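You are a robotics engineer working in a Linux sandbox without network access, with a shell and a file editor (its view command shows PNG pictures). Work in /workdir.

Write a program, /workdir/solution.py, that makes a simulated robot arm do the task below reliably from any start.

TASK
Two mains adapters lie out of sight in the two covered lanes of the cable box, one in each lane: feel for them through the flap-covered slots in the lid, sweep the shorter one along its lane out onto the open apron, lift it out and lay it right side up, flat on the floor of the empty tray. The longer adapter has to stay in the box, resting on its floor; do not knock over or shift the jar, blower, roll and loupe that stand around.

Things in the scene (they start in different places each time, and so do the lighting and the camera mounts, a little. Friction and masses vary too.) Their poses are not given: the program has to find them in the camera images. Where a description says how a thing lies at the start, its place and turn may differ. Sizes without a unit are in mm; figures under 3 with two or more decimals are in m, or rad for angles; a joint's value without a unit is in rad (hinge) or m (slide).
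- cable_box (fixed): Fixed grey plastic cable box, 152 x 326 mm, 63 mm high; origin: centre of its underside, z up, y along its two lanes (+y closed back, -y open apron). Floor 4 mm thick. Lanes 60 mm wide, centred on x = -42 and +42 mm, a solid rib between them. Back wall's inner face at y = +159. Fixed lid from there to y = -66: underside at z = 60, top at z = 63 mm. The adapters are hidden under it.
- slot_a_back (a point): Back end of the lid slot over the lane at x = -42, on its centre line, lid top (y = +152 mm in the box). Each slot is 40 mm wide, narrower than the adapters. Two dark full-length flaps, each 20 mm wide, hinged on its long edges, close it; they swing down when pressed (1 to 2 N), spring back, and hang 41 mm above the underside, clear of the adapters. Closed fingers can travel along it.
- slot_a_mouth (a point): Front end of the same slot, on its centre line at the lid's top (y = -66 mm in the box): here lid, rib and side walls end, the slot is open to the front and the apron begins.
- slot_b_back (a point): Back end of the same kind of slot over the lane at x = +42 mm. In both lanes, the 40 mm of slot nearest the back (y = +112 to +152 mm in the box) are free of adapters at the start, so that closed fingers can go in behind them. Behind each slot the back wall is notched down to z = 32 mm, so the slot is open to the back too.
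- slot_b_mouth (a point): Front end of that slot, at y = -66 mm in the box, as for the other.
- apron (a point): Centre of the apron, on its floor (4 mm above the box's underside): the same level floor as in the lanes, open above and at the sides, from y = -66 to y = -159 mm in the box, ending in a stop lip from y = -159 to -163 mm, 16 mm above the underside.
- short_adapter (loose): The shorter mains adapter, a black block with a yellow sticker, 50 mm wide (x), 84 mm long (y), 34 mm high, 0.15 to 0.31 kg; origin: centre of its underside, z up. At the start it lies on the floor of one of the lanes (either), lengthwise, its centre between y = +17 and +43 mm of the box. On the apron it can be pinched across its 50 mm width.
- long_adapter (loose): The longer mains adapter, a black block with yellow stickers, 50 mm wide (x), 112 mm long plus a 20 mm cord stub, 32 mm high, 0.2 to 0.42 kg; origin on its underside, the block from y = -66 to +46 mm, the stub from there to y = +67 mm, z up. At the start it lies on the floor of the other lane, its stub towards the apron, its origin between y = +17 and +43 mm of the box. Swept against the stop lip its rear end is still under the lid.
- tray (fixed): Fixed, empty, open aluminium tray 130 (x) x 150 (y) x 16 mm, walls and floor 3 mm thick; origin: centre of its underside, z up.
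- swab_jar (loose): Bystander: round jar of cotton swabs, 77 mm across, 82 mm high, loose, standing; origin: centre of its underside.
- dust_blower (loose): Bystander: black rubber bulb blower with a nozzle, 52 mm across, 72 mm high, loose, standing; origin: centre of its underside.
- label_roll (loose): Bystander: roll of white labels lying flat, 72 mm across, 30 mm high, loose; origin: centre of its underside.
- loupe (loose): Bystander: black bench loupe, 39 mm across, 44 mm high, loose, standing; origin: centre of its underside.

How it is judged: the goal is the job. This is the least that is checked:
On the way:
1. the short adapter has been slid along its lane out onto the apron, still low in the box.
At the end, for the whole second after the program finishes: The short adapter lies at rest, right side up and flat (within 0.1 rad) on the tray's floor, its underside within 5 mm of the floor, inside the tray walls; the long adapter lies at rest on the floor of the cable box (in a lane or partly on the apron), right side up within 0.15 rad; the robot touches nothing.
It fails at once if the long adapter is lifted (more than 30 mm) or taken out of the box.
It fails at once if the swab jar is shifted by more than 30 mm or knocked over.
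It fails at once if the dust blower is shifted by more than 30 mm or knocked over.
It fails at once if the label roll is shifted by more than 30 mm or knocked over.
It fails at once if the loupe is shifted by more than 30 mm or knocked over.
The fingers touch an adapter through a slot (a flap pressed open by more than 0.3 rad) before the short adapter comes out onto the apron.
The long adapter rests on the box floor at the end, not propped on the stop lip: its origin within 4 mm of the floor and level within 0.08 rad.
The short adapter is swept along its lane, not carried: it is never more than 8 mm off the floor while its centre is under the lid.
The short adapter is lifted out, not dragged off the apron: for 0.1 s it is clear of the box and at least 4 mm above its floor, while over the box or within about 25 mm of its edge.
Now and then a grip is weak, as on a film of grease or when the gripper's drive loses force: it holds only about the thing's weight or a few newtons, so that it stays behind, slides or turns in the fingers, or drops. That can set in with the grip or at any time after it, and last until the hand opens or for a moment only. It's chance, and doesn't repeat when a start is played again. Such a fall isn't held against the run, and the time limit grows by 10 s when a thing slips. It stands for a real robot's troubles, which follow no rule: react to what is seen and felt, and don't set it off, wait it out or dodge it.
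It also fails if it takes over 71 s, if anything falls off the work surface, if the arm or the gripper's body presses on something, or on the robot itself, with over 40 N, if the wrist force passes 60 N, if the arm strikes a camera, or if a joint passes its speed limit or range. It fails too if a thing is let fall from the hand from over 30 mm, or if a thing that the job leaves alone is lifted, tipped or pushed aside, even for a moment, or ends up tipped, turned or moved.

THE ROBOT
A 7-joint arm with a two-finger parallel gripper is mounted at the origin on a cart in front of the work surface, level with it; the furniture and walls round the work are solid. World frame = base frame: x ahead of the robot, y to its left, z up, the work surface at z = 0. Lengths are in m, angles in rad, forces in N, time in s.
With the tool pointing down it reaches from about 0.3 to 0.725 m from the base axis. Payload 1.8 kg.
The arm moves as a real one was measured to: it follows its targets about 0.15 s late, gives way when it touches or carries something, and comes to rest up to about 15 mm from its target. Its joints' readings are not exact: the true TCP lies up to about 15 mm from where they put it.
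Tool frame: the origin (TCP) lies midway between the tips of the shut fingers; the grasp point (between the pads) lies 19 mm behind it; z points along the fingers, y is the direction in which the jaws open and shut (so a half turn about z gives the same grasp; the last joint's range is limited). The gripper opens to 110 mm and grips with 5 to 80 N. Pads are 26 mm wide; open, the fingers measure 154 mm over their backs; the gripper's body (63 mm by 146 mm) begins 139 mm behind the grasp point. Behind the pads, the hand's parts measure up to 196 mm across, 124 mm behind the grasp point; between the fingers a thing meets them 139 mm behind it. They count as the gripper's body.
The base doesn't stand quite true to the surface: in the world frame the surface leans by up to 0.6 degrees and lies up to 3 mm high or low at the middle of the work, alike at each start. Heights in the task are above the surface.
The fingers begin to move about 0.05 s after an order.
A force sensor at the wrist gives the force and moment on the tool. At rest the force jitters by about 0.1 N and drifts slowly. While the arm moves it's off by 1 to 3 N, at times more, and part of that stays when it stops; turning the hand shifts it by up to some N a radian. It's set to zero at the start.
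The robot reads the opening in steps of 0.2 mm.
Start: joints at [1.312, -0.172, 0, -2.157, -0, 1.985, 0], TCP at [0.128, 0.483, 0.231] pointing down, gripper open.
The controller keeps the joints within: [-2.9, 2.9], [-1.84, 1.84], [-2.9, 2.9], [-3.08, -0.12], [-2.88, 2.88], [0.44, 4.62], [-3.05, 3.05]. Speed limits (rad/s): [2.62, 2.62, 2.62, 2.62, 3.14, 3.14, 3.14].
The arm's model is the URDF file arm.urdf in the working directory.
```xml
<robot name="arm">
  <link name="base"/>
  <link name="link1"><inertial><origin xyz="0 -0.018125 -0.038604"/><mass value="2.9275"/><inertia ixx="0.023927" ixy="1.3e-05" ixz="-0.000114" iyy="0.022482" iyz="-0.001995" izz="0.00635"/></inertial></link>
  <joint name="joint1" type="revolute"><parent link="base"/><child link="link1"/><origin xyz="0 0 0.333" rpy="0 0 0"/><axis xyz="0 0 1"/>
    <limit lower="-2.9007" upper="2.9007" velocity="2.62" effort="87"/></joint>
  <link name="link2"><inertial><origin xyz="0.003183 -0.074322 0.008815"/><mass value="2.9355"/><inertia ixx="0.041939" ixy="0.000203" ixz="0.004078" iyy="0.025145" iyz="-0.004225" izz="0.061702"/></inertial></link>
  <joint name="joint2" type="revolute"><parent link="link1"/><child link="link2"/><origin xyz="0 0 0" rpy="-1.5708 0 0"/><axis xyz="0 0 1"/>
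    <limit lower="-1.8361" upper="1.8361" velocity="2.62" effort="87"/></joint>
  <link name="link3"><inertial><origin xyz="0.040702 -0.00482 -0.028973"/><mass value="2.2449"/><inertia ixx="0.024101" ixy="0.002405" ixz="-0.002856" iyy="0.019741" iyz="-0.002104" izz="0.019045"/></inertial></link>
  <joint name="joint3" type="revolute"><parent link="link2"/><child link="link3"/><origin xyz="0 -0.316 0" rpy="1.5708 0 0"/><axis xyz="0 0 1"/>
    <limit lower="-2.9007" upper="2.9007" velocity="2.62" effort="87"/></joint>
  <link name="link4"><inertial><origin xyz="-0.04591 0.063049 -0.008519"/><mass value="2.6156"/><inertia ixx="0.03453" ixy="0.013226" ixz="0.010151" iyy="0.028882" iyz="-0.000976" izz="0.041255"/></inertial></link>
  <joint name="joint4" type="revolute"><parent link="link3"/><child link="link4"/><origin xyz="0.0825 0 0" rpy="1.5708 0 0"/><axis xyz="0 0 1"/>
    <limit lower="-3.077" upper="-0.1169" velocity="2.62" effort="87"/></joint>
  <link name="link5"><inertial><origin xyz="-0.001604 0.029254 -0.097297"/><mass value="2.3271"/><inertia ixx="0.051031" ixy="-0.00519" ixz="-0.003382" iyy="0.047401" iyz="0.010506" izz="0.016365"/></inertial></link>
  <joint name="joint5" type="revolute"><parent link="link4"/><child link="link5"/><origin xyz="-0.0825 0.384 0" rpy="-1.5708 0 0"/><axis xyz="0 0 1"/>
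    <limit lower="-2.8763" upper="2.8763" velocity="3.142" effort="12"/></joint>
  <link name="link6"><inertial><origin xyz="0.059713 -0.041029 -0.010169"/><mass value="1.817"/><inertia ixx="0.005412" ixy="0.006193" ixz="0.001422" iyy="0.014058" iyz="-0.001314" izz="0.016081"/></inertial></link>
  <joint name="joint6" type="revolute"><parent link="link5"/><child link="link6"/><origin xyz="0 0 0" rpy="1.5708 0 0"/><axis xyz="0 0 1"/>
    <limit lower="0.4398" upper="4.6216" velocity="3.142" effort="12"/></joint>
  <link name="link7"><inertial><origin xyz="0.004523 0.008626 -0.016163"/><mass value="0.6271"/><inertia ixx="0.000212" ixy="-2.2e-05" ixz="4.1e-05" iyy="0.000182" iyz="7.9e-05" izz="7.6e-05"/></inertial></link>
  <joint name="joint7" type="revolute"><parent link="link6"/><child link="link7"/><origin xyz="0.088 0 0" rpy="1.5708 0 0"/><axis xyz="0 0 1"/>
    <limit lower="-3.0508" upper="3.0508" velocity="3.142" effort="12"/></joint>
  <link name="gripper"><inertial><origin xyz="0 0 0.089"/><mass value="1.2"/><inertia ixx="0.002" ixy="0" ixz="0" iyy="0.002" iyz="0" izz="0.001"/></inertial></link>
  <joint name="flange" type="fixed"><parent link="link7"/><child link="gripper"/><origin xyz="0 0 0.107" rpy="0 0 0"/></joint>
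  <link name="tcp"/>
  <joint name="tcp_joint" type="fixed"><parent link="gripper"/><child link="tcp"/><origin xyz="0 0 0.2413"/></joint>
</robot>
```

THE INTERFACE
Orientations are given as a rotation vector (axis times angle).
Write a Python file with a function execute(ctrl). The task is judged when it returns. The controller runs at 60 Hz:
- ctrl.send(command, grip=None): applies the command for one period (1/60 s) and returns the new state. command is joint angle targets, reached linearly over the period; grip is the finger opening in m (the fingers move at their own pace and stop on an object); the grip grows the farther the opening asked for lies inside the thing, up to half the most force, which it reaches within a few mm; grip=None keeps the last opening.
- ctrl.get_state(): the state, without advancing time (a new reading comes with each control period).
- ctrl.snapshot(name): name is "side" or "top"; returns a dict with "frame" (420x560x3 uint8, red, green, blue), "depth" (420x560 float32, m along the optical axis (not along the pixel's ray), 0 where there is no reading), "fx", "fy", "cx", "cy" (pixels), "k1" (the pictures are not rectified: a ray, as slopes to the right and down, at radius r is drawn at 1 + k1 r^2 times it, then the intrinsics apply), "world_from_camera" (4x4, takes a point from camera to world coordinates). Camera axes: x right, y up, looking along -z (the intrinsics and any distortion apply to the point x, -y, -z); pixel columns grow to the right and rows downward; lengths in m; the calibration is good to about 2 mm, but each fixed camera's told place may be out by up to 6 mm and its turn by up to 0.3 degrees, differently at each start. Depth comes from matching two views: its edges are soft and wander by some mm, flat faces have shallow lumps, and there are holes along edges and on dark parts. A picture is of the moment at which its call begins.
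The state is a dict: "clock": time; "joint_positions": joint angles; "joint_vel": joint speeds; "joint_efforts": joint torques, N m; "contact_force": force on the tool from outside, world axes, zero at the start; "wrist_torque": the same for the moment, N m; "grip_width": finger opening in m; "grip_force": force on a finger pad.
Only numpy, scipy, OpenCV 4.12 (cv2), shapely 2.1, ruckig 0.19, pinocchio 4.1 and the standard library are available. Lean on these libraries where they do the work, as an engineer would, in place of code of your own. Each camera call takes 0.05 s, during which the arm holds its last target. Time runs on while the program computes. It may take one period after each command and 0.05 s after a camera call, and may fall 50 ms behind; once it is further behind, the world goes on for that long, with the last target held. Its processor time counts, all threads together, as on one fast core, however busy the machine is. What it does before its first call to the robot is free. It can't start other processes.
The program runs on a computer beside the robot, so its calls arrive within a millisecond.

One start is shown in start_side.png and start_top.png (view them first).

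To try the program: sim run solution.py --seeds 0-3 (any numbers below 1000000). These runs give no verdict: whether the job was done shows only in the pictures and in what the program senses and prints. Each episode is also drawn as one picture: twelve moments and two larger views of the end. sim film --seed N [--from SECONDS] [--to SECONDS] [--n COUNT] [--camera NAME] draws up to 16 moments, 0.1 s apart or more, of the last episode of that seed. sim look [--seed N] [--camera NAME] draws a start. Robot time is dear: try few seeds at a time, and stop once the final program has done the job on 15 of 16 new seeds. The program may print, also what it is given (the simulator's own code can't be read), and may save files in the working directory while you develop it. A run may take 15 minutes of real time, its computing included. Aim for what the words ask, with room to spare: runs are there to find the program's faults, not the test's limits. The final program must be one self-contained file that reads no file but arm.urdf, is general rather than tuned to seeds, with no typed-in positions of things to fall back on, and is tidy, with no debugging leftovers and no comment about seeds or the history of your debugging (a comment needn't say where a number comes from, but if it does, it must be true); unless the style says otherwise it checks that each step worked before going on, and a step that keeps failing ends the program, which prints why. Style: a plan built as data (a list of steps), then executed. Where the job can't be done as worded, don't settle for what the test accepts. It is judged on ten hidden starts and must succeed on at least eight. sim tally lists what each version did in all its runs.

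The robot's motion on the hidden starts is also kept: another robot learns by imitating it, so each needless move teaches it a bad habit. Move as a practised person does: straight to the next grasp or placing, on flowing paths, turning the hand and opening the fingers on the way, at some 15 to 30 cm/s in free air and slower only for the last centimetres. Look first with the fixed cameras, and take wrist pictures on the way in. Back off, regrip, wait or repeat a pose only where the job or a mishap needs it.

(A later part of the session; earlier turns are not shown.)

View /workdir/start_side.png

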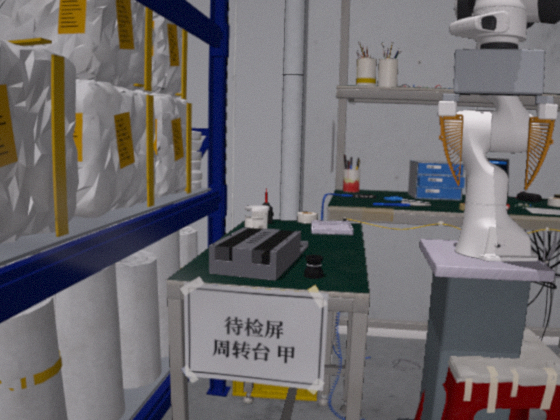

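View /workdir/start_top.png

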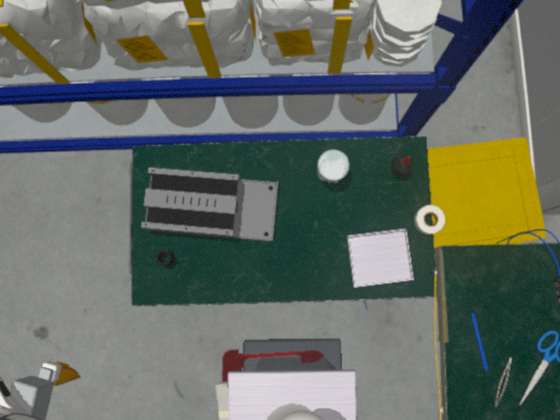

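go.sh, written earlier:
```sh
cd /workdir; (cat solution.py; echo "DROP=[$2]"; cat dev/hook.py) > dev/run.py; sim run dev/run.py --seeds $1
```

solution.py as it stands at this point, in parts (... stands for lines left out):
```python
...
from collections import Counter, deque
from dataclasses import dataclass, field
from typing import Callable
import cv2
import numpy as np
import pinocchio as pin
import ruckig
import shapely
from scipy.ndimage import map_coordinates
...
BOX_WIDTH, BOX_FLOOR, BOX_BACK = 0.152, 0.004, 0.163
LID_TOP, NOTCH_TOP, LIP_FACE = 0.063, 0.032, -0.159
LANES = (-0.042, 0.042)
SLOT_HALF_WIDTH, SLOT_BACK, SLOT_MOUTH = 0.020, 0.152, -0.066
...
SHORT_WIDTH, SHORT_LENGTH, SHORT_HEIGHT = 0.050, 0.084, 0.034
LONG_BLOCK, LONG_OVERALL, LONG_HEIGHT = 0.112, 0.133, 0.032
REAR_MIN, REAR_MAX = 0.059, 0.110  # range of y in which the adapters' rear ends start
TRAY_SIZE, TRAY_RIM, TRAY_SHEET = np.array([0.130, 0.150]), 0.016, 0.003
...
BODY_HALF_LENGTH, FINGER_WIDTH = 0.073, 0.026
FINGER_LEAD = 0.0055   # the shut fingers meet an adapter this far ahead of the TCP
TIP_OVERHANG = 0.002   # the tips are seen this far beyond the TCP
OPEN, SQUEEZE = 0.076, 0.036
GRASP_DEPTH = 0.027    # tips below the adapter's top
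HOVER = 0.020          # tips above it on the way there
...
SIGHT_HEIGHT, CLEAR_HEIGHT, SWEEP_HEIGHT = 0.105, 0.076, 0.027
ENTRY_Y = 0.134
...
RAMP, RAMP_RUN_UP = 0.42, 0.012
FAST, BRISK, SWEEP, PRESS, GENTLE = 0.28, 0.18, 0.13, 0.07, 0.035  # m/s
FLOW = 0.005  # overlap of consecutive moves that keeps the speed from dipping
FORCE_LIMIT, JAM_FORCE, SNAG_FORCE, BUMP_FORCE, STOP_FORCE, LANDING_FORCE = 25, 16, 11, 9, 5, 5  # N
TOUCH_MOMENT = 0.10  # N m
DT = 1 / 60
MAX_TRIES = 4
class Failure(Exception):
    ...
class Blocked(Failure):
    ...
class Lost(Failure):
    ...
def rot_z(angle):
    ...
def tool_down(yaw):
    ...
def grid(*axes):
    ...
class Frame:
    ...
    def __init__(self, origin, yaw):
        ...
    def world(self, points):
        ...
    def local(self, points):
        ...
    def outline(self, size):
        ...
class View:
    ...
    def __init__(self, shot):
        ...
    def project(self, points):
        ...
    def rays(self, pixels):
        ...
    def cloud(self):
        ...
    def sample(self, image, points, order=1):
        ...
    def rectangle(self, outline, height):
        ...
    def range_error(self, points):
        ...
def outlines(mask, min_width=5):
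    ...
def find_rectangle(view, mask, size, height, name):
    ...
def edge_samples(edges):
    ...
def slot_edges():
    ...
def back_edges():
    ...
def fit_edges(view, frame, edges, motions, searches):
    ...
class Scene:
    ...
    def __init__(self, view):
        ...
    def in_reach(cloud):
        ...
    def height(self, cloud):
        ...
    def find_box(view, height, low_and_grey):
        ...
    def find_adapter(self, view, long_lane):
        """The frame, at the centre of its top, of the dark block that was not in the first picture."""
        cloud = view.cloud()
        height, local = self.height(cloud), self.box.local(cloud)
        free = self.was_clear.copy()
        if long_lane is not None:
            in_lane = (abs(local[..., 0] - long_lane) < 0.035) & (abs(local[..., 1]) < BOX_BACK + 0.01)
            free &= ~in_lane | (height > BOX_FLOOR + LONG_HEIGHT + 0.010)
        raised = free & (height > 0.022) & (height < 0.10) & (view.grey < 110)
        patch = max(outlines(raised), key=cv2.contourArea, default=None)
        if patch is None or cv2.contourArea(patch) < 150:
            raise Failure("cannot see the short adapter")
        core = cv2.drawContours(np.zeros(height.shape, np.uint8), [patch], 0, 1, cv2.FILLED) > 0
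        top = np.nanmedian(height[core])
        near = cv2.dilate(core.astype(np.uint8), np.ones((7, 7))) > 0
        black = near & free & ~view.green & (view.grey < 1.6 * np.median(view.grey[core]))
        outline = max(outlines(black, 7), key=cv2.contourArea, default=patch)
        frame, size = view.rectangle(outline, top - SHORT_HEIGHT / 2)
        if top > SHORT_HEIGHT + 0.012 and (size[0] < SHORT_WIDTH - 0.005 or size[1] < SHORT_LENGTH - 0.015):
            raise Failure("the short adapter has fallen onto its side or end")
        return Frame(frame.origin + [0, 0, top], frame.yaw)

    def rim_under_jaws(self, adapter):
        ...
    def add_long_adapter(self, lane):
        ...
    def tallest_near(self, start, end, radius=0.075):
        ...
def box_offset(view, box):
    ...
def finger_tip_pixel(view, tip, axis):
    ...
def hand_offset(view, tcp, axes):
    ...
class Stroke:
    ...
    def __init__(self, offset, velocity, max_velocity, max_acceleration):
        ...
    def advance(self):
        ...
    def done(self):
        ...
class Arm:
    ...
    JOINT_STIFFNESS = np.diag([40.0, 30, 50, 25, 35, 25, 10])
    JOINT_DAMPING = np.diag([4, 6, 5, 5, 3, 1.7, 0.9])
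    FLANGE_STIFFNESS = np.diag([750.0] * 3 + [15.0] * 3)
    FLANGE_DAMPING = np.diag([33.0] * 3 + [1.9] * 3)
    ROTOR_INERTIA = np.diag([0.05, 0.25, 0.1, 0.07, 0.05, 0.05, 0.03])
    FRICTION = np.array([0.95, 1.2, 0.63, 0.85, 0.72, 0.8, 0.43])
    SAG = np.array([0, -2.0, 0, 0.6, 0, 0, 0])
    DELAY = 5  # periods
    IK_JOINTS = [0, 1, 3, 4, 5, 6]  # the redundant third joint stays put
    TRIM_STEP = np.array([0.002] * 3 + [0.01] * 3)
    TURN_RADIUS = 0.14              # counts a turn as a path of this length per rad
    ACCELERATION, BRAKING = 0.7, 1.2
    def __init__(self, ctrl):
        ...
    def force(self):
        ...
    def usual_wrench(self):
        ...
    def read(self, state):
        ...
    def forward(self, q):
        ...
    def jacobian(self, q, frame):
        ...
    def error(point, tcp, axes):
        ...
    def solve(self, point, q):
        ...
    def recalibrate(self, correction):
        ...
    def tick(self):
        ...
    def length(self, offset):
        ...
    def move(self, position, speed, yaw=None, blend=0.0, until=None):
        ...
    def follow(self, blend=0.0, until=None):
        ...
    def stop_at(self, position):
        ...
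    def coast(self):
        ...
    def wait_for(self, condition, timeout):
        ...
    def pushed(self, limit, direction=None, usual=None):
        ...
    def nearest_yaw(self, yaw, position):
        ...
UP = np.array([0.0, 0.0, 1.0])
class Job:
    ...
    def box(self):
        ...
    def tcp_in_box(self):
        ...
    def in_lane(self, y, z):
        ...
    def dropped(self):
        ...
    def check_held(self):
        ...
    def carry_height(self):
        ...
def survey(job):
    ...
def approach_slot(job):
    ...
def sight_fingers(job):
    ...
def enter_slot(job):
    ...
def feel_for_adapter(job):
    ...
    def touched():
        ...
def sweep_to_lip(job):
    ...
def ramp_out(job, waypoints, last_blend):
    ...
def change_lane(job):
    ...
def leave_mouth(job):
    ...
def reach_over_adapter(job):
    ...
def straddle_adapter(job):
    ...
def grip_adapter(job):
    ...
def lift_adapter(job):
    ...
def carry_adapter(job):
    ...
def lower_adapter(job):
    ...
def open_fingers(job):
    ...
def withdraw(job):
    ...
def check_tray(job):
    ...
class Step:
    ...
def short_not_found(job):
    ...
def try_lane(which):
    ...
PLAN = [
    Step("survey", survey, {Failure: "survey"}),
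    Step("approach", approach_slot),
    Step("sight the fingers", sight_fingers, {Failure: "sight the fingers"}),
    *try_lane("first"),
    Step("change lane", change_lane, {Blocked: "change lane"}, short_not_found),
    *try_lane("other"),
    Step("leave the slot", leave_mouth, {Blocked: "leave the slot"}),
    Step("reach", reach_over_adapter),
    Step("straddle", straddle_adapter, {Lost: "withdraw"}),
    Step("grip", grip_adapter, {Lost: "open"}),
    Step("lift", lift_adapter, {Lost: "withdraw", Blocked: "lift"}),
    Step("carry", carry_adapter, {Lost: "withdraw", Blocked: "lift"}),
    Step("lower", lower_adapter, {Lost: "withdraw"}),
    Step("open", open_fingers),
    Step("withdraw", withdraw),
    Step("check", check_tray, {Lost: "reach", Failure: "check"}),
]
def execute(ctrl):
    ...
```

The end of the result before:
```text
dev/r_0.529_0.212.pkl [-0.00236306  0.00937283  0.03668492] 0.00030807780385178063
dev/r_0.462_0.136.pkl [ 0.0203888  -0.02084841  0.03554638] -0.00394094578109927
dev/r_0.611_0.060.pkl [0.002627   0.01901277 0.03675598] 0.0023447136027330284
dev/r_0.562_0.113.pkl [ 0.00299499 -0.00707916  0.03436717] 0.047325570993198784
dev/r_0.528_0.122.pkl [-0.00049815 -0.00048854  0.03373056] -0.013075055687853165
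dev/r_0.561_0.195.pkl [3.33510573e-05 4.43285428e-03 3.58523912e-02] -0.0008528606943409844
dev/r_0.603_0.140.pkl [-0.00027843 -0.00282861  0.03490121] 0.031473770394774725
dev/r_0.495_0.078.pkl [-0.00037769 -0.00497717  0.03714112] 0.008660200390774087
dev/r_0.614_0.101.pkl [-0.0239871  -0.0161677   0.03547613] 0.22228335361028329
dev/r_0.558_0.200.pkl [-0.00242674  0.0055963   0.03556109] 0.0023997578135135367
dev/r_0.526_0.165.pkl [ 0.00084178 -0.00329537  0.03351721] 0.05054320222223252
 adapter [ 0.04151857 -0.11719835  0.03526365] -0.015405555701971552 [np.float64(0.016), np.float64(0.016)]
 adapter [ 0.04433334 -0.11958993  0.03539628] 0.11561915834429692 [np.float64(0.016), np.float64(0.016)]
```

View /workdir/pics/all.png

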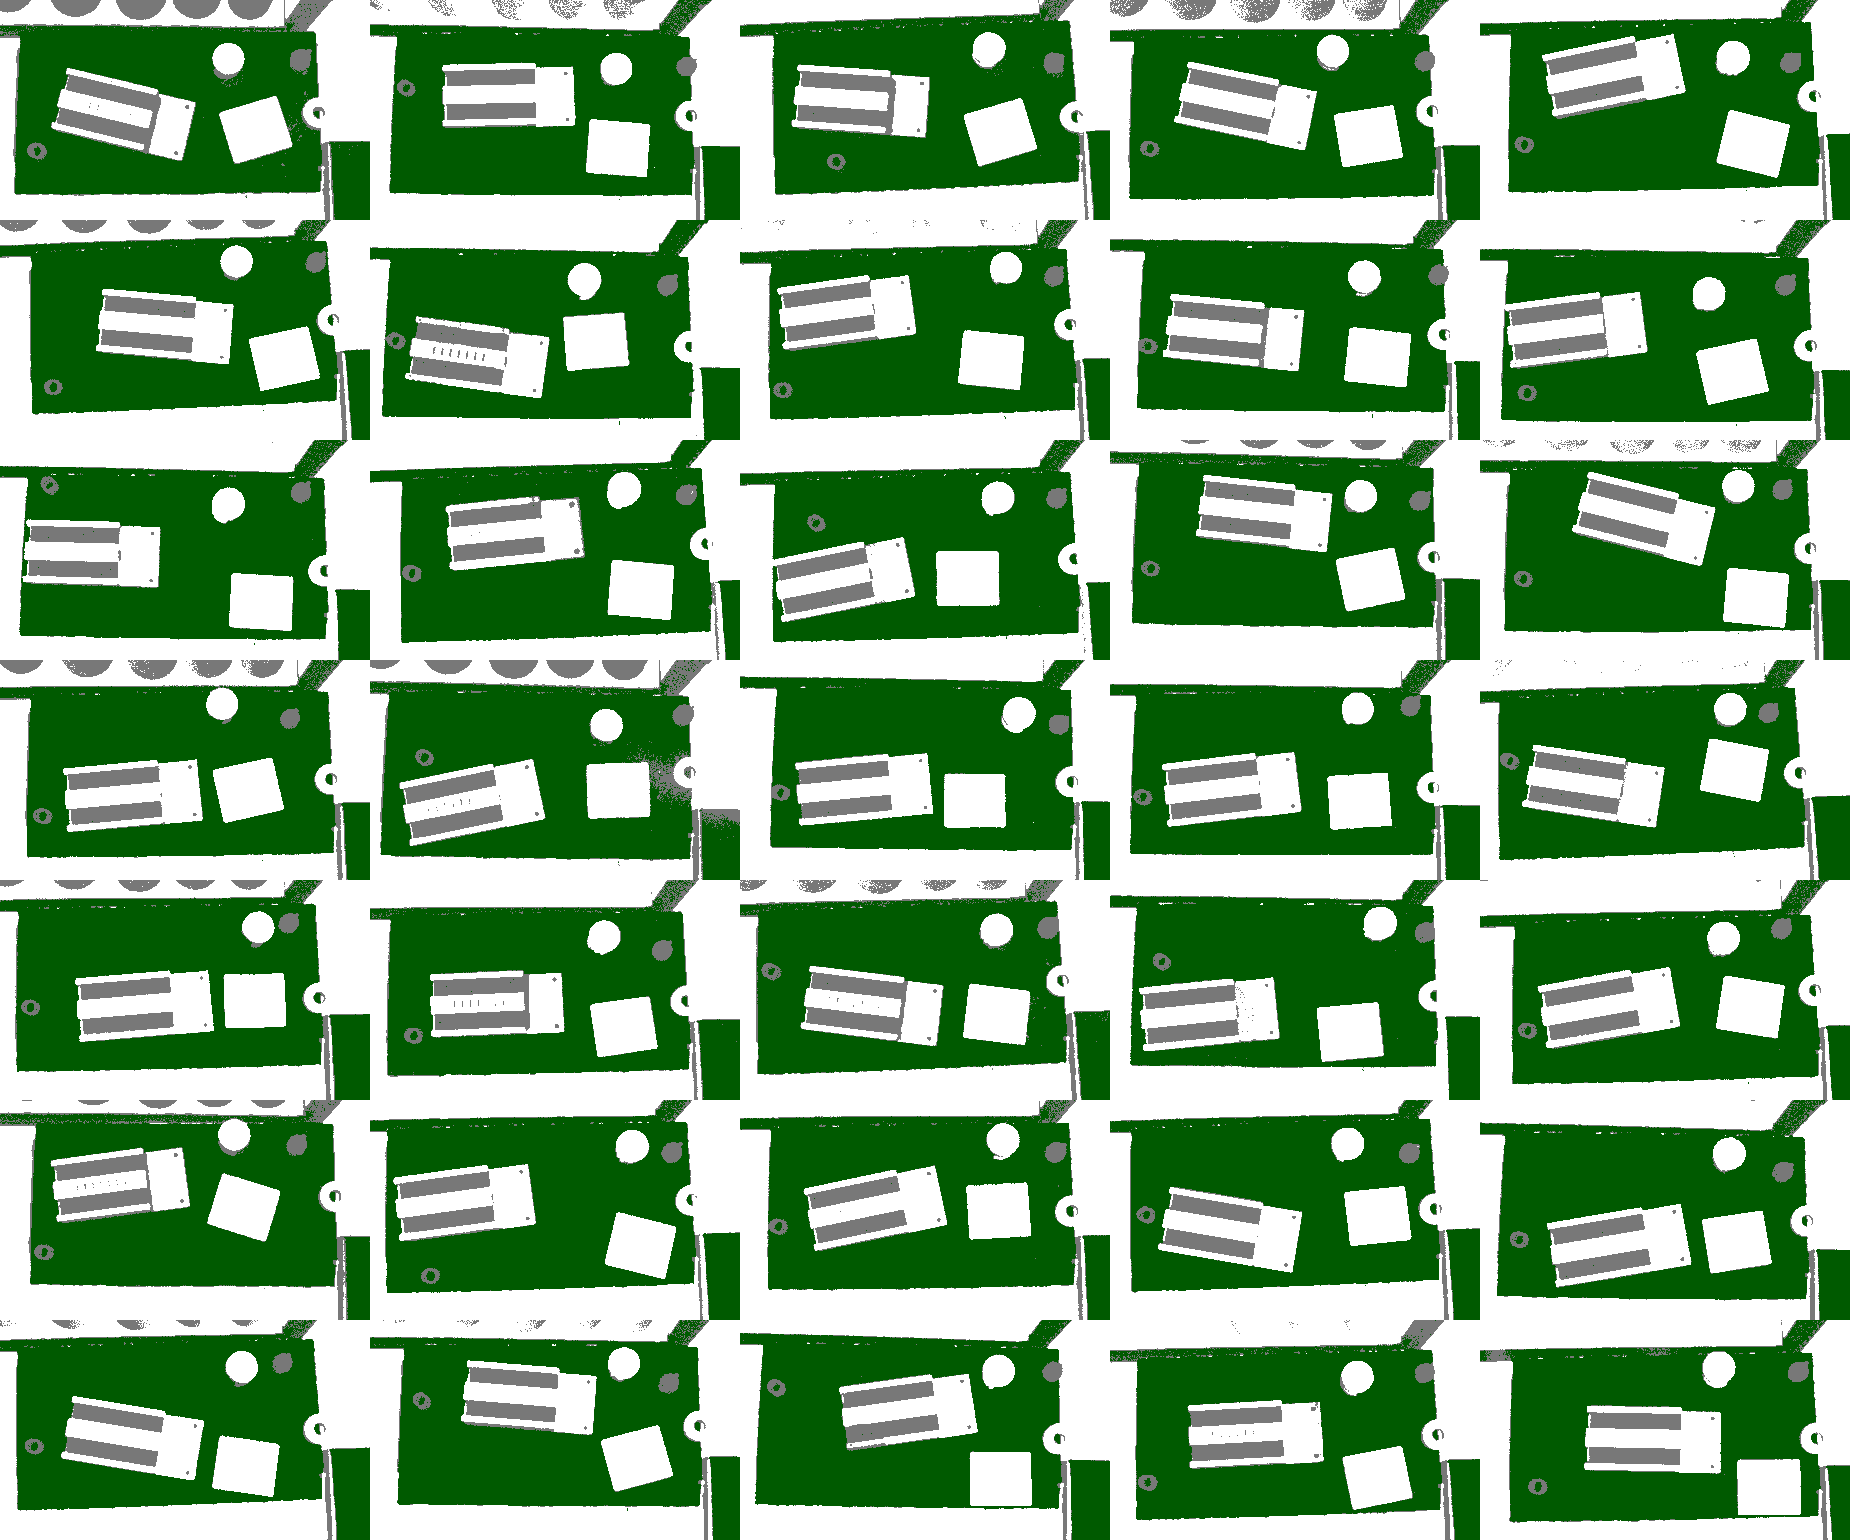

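```bash
cd /workdir; sed -i 's/view.grey < 110/view.grey < 140/' solution.py; sed -i "s/\[:2\])<.10}/[:2])<.125}/; s/else 9)/else 18)/" dev/hook.py; bash dev/go.sh 106,109,113,116; bash dev/go.sh 132,10 "'rim'"
```

```text
seed 106: ran (19.9 s, 0.23 s of it while the program computed)
  peaks (forces smoothed over 0.04 s; joint_speed as a share of its limit): {'wrist_N': 8.23, 'joint_speed': 0.65}
  printed:
    the adapter in the lane at x = -42 mm feels 111 mm long
    the adapter in the lane at x = +42 mm feels 86 mm long
    the short adapter lies in the tray, 26 mm from the nearest wall
    survey@0.0[-375, 282, 229] approach@2.2[-44, 142, 105] sight the@2.2[-54, 137, 95] enter the@3.4[-41, 139, 44] feel in t@4.3[-40, 87, 28] sweep the@5.8[-40, -43, 29] change la@6.8[-41, 59, 64] enter the@8.3[42, 138, 43] feel in t@9.5[42, 72, 27] sweep the@10.9[43, -68, 27] leave the@12.2[43, -90, 52] reach@13.2[43, -114, 57] straddle@14.2[40, -115, 11] grip@14.3[41, -115, 11] lift@14.8[40, -115, 43] carry@15.7[74, -251, 62] lower@16.6[79, -277, 10] open@16.7[80, -277, 9] withdraw@18.6[-137, -332, 149] check@18.6[-137, -332, 149]
    offset [-10.1  -4.1 -10.5] box [0.467 0.159 0.   ] in tray [-1.3  3.4 36.2]
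seed 109: ran (15.53 s, 0.15 s of it while the program computed)
  peaks (forces smoothed over 0.04 s; joint_speed as a share of its limit): {'wrist_N': 8.48, 'joint_speed': 0.64}
  printed:
    the adapter in the lane at x = -42 mm feels 84 mm long
    the short adapter lies in the tray, 26 mm from the nearest wall
    survey@0.0[-370, 333, 229] approach@2.2[-44, 142, 105] sight the@2.2[-58, 134, 93] enter the@3.4[-41, 138, 43] feel in t@4.2[-40, 92, 27] sweep the@6.5[-41, -69, 27] leave the@7.8[-40, -86, 52] reach@8.8[-41, -113, 57] straddle@9.7[-45, -116, 11] grip@9.9[-44, -117, 11] lift@10.3[-45, -117, 23] carry@11.5[-142, -338, 43] lower@12.3[-152, -363, 8] open@12.5[-151, -364, 8] withdraw@14.2[-331, -355, 149] check@14.2[-331, -355, 149]
    offset [-13.  -10.2 -11.8] box [0.543 0.21  0.   ] in tray [ 4.2  3.5 35.7]
seed 113: ran (21.51 s, 0.19 s of it while the program computed)
  peaks (forces smoothed over 0.04 s; joint_speed as a share of its limit): {'wrist_N': 9.12, 'joint_speed': 0.64}
  printed:
    the adapter in the lane at x = -42 mm feels 110 mm long
    the adapter in the lane at x = +42 mm feels 85 mm long
    the short adapter lies in the tray, 27 mm from the nearest wall
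    survey@0.0[-516, 367, 229] approach@2.7[-43, 143, 104] sight the@2.7[-44, 147, 94] enter the@3.9[-41, 137, 45] feel in t@4.9[-41, 77, 27] sweep the@6.4[-42, -43, 27] change la@7.5[-42, 57, 63] enter the@9.0[42, 138, 44] feel in t@10.0[42, 82, 26] sweep the@11.6[43, -68, 26] leave the@12.8[43, -91, 51] reach@13.9[43, -115, 57] straddle@14.8[38, -116, 11] grip@15.0[39, -116, 11] lift@15.7[38, -117, 98] carry@16.9[-117, -264, 116] lower@18.3[-134, -280, 7] open@18.4[-133, -280, 6] withdraw@20.2[-324, -302, 149] check@20.2[-324, -302, 149]
    offset [ -0.8   4.6 -10.8] box [0.611 0.074 0.   ] in tray [ 0.7  2.9 34.6]
seed 116: ran (15.23 s, 0.15 s of it while the program computed)
  peaks (forces smoothed over 0.04 s; joint_speed as a share of its limit): {'wrist_N': 7.9, 'joint_speed': 0.62}
  printed:
    the adapter in the lane at x = -42 mm feels 83 mm long
    the short adapter lies in the tray, 24 mm from the nearest wall
    survey@0.0[-251, 371, 229] approach@1.9[-44, 143, 106] sight the@1.9[-54, 148, 95] enter the@3.1[-41, 138, 43] feel in t@4.2[-41, 74, 28] sweep the@6.3[-41, -70, 28] leave the@7.5[-41, -88, 53] reach@8.6[-42, -115, 58] straddle@9.5[-42, -117, 11] grip@9.7[-42, -117, 11] lift@10.0[-42, -117, 24] carry@11.2[-44, -326, 43] lower@11.9[-46, -353, 10] open@12.1[-45, -354, 9] withdraw@13.9[-260, -312, 149] check@13.9[-260, -312, 149]
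    offset [-10.9   2.9 -10.7] box [0.457 0.179 0.   ] in tray [-0.5  5.6 35.3]
seed 106 drawn, picture: /workdir/pics/film_29_106.png
seed 109 drawn, picture: /workdir/pics/film_29_109.png
seed 113 drawn, picture: /workdir/pics/film_29_113.png
seed 116 drawn, picture: /workdir/pics/film_29_116.png
4 run
seed 132: ran (24.8 s, 0.07 s of it while the program computed)
  peaks (forces smoothed over 0.04 s; joint_speed as a share of its limit): {'wrist_N': 8.94, 'joint_speed': 0.63}
  printed:
    the adapter in the lane at x = -42 mm feels 107 mm long
    the adapter in the lane at x = +42 mm feels 82 mm long
    drop mode rim
    'lower' failed: the adapter has slipped out of the fingers; going on from 'withdraw'
    'check' failed: the adapter is not well inside the tray; going on from 'reach'
    the short adapter lies in the tray, 28 mm from the nearest wall
    survey@0.0[-357, 534, 229] approach@2.5[-44, 143, 105] sight the@2.5[-49, 139, 95] enter the@3.6[-40, 137, 43] feel in t@4.6[-40, 85, 27] sweep the@6.2[-41, -46, 27] change la@7.3[-40, 56, 63] enter the@8.9[42, 139, 42] feel in t@9.9[42, 77, 26] sweep the@11.6[42, -71, 26] leave the@12.8[43, -89, 51] reach@13.8[42, -119, 58] straddle@14.8[42, -120, 11] grip@14.9[42, -120, 11] lift@15.7[42, -121, 96] carry@16.9[-178, -194, 118] lower@17.0[-191, -197, 118] withdraw@18.1[-362, -180, 149] check@18.1[-362, -180, 149] reach@19.0[-255, -176, 80] straddle@19.8[-233, -174, 21] grip@20.0[-233, -175, 21] lift@20.4[-233, -175, 31] carry@21.1[-210, -197, 47] lower@21.7[-204, -202, 19] open@21.9[-204, -202, 18] withdraw@23.4[-362, -181, 149] check@23.4[-362, -181, 149]
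    offset [ -3.9  -5.2 -10.2] box [0.57  0.018 0.   ] in tray [ 1.9  1.8 35.3]
seed 10: ran (30.52 s)
  peaks (forces smoothed over 0.04 s; joint_speed as a share of its limit): {'wrist_N': 9.11, 'joint_speed': 0.63}
  printed:
    the adapter in the lane at x = -42 mm feels 107 mm long
    the adapter in the lane at x = +42 mm feels 83 mm long
    drop mode rim
    'carry' failed: the adapter has slipped out of the fingers; going on from 'withdraw'
    'check' failed: the adapter is not well inside the tray; going on from 'reach'
    'lower' failed: the adapter has slipped out of the fingers; going on from 'withdraw'
    'check' failed: the adapter is not well inside the tray; going on from 'reach'
    the short adapter lies in the tray, 29 mm from the nearest wall
    survey@0.0[-453, 421, 229] approach@2.4[-43, 143, 105] sight the@2.4[-49, 145, 93] enter the@3.6[-40, 138, 44] feel in t@4.6[-41, 80, 27] sweep the@6.2[-41, -46, 27] change la@7.3[-41, 55, 64] enter the@8.8[43, 138, 44] feel in t@10.0[42, 70, 26] sweep the@11.5[42, -71, 26] leave the@12.7[43, -90, 51] reach@13.8[42, -118, 57] straddle@14.7[41, -119, 12] grip@14.9[41, -119, 12] lift@15.4[43, -121, 45] carry@15.4[43, -121, 48] withdraw@17.6[-378, -272, 150] check@17.6[-378, -272, 150] reach@19.5[8, -129, 61] straddle@20.4[37, -119, 14] grip@20.6[35, -119, 12] lift@21.1[35, -119, 42] carry@22.4[-179, -265, 66] lower@22.5[-188, -271, 66] withdraw@23.7[-378, -273, 149] check@23.7[-378, -273, 149] reach@24.9[-190, -239, 74] straddle@25.7[-166, -235, 21] grip@25.9[-166, -235, 21] lift@26.2[-166, -235, 31] carry@26.7[-186, -261, 47] lower@27.4[-201, -280, 19] open@27.5[-200, -280, 18] withdraw@29.2[-378, -273, 149] check@29.2[-378, -273, 149]
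    offset [ -6.1   2.1 -11.2] box [0.614 0.101 0.   ] in tray [ 1.5  0.  34.9]
seed 10 drawn, picture: /workdir/pics/film_31_10.png
seed 132 drawn, picture: /workdir/pics/film_31_132.png
2 run
```

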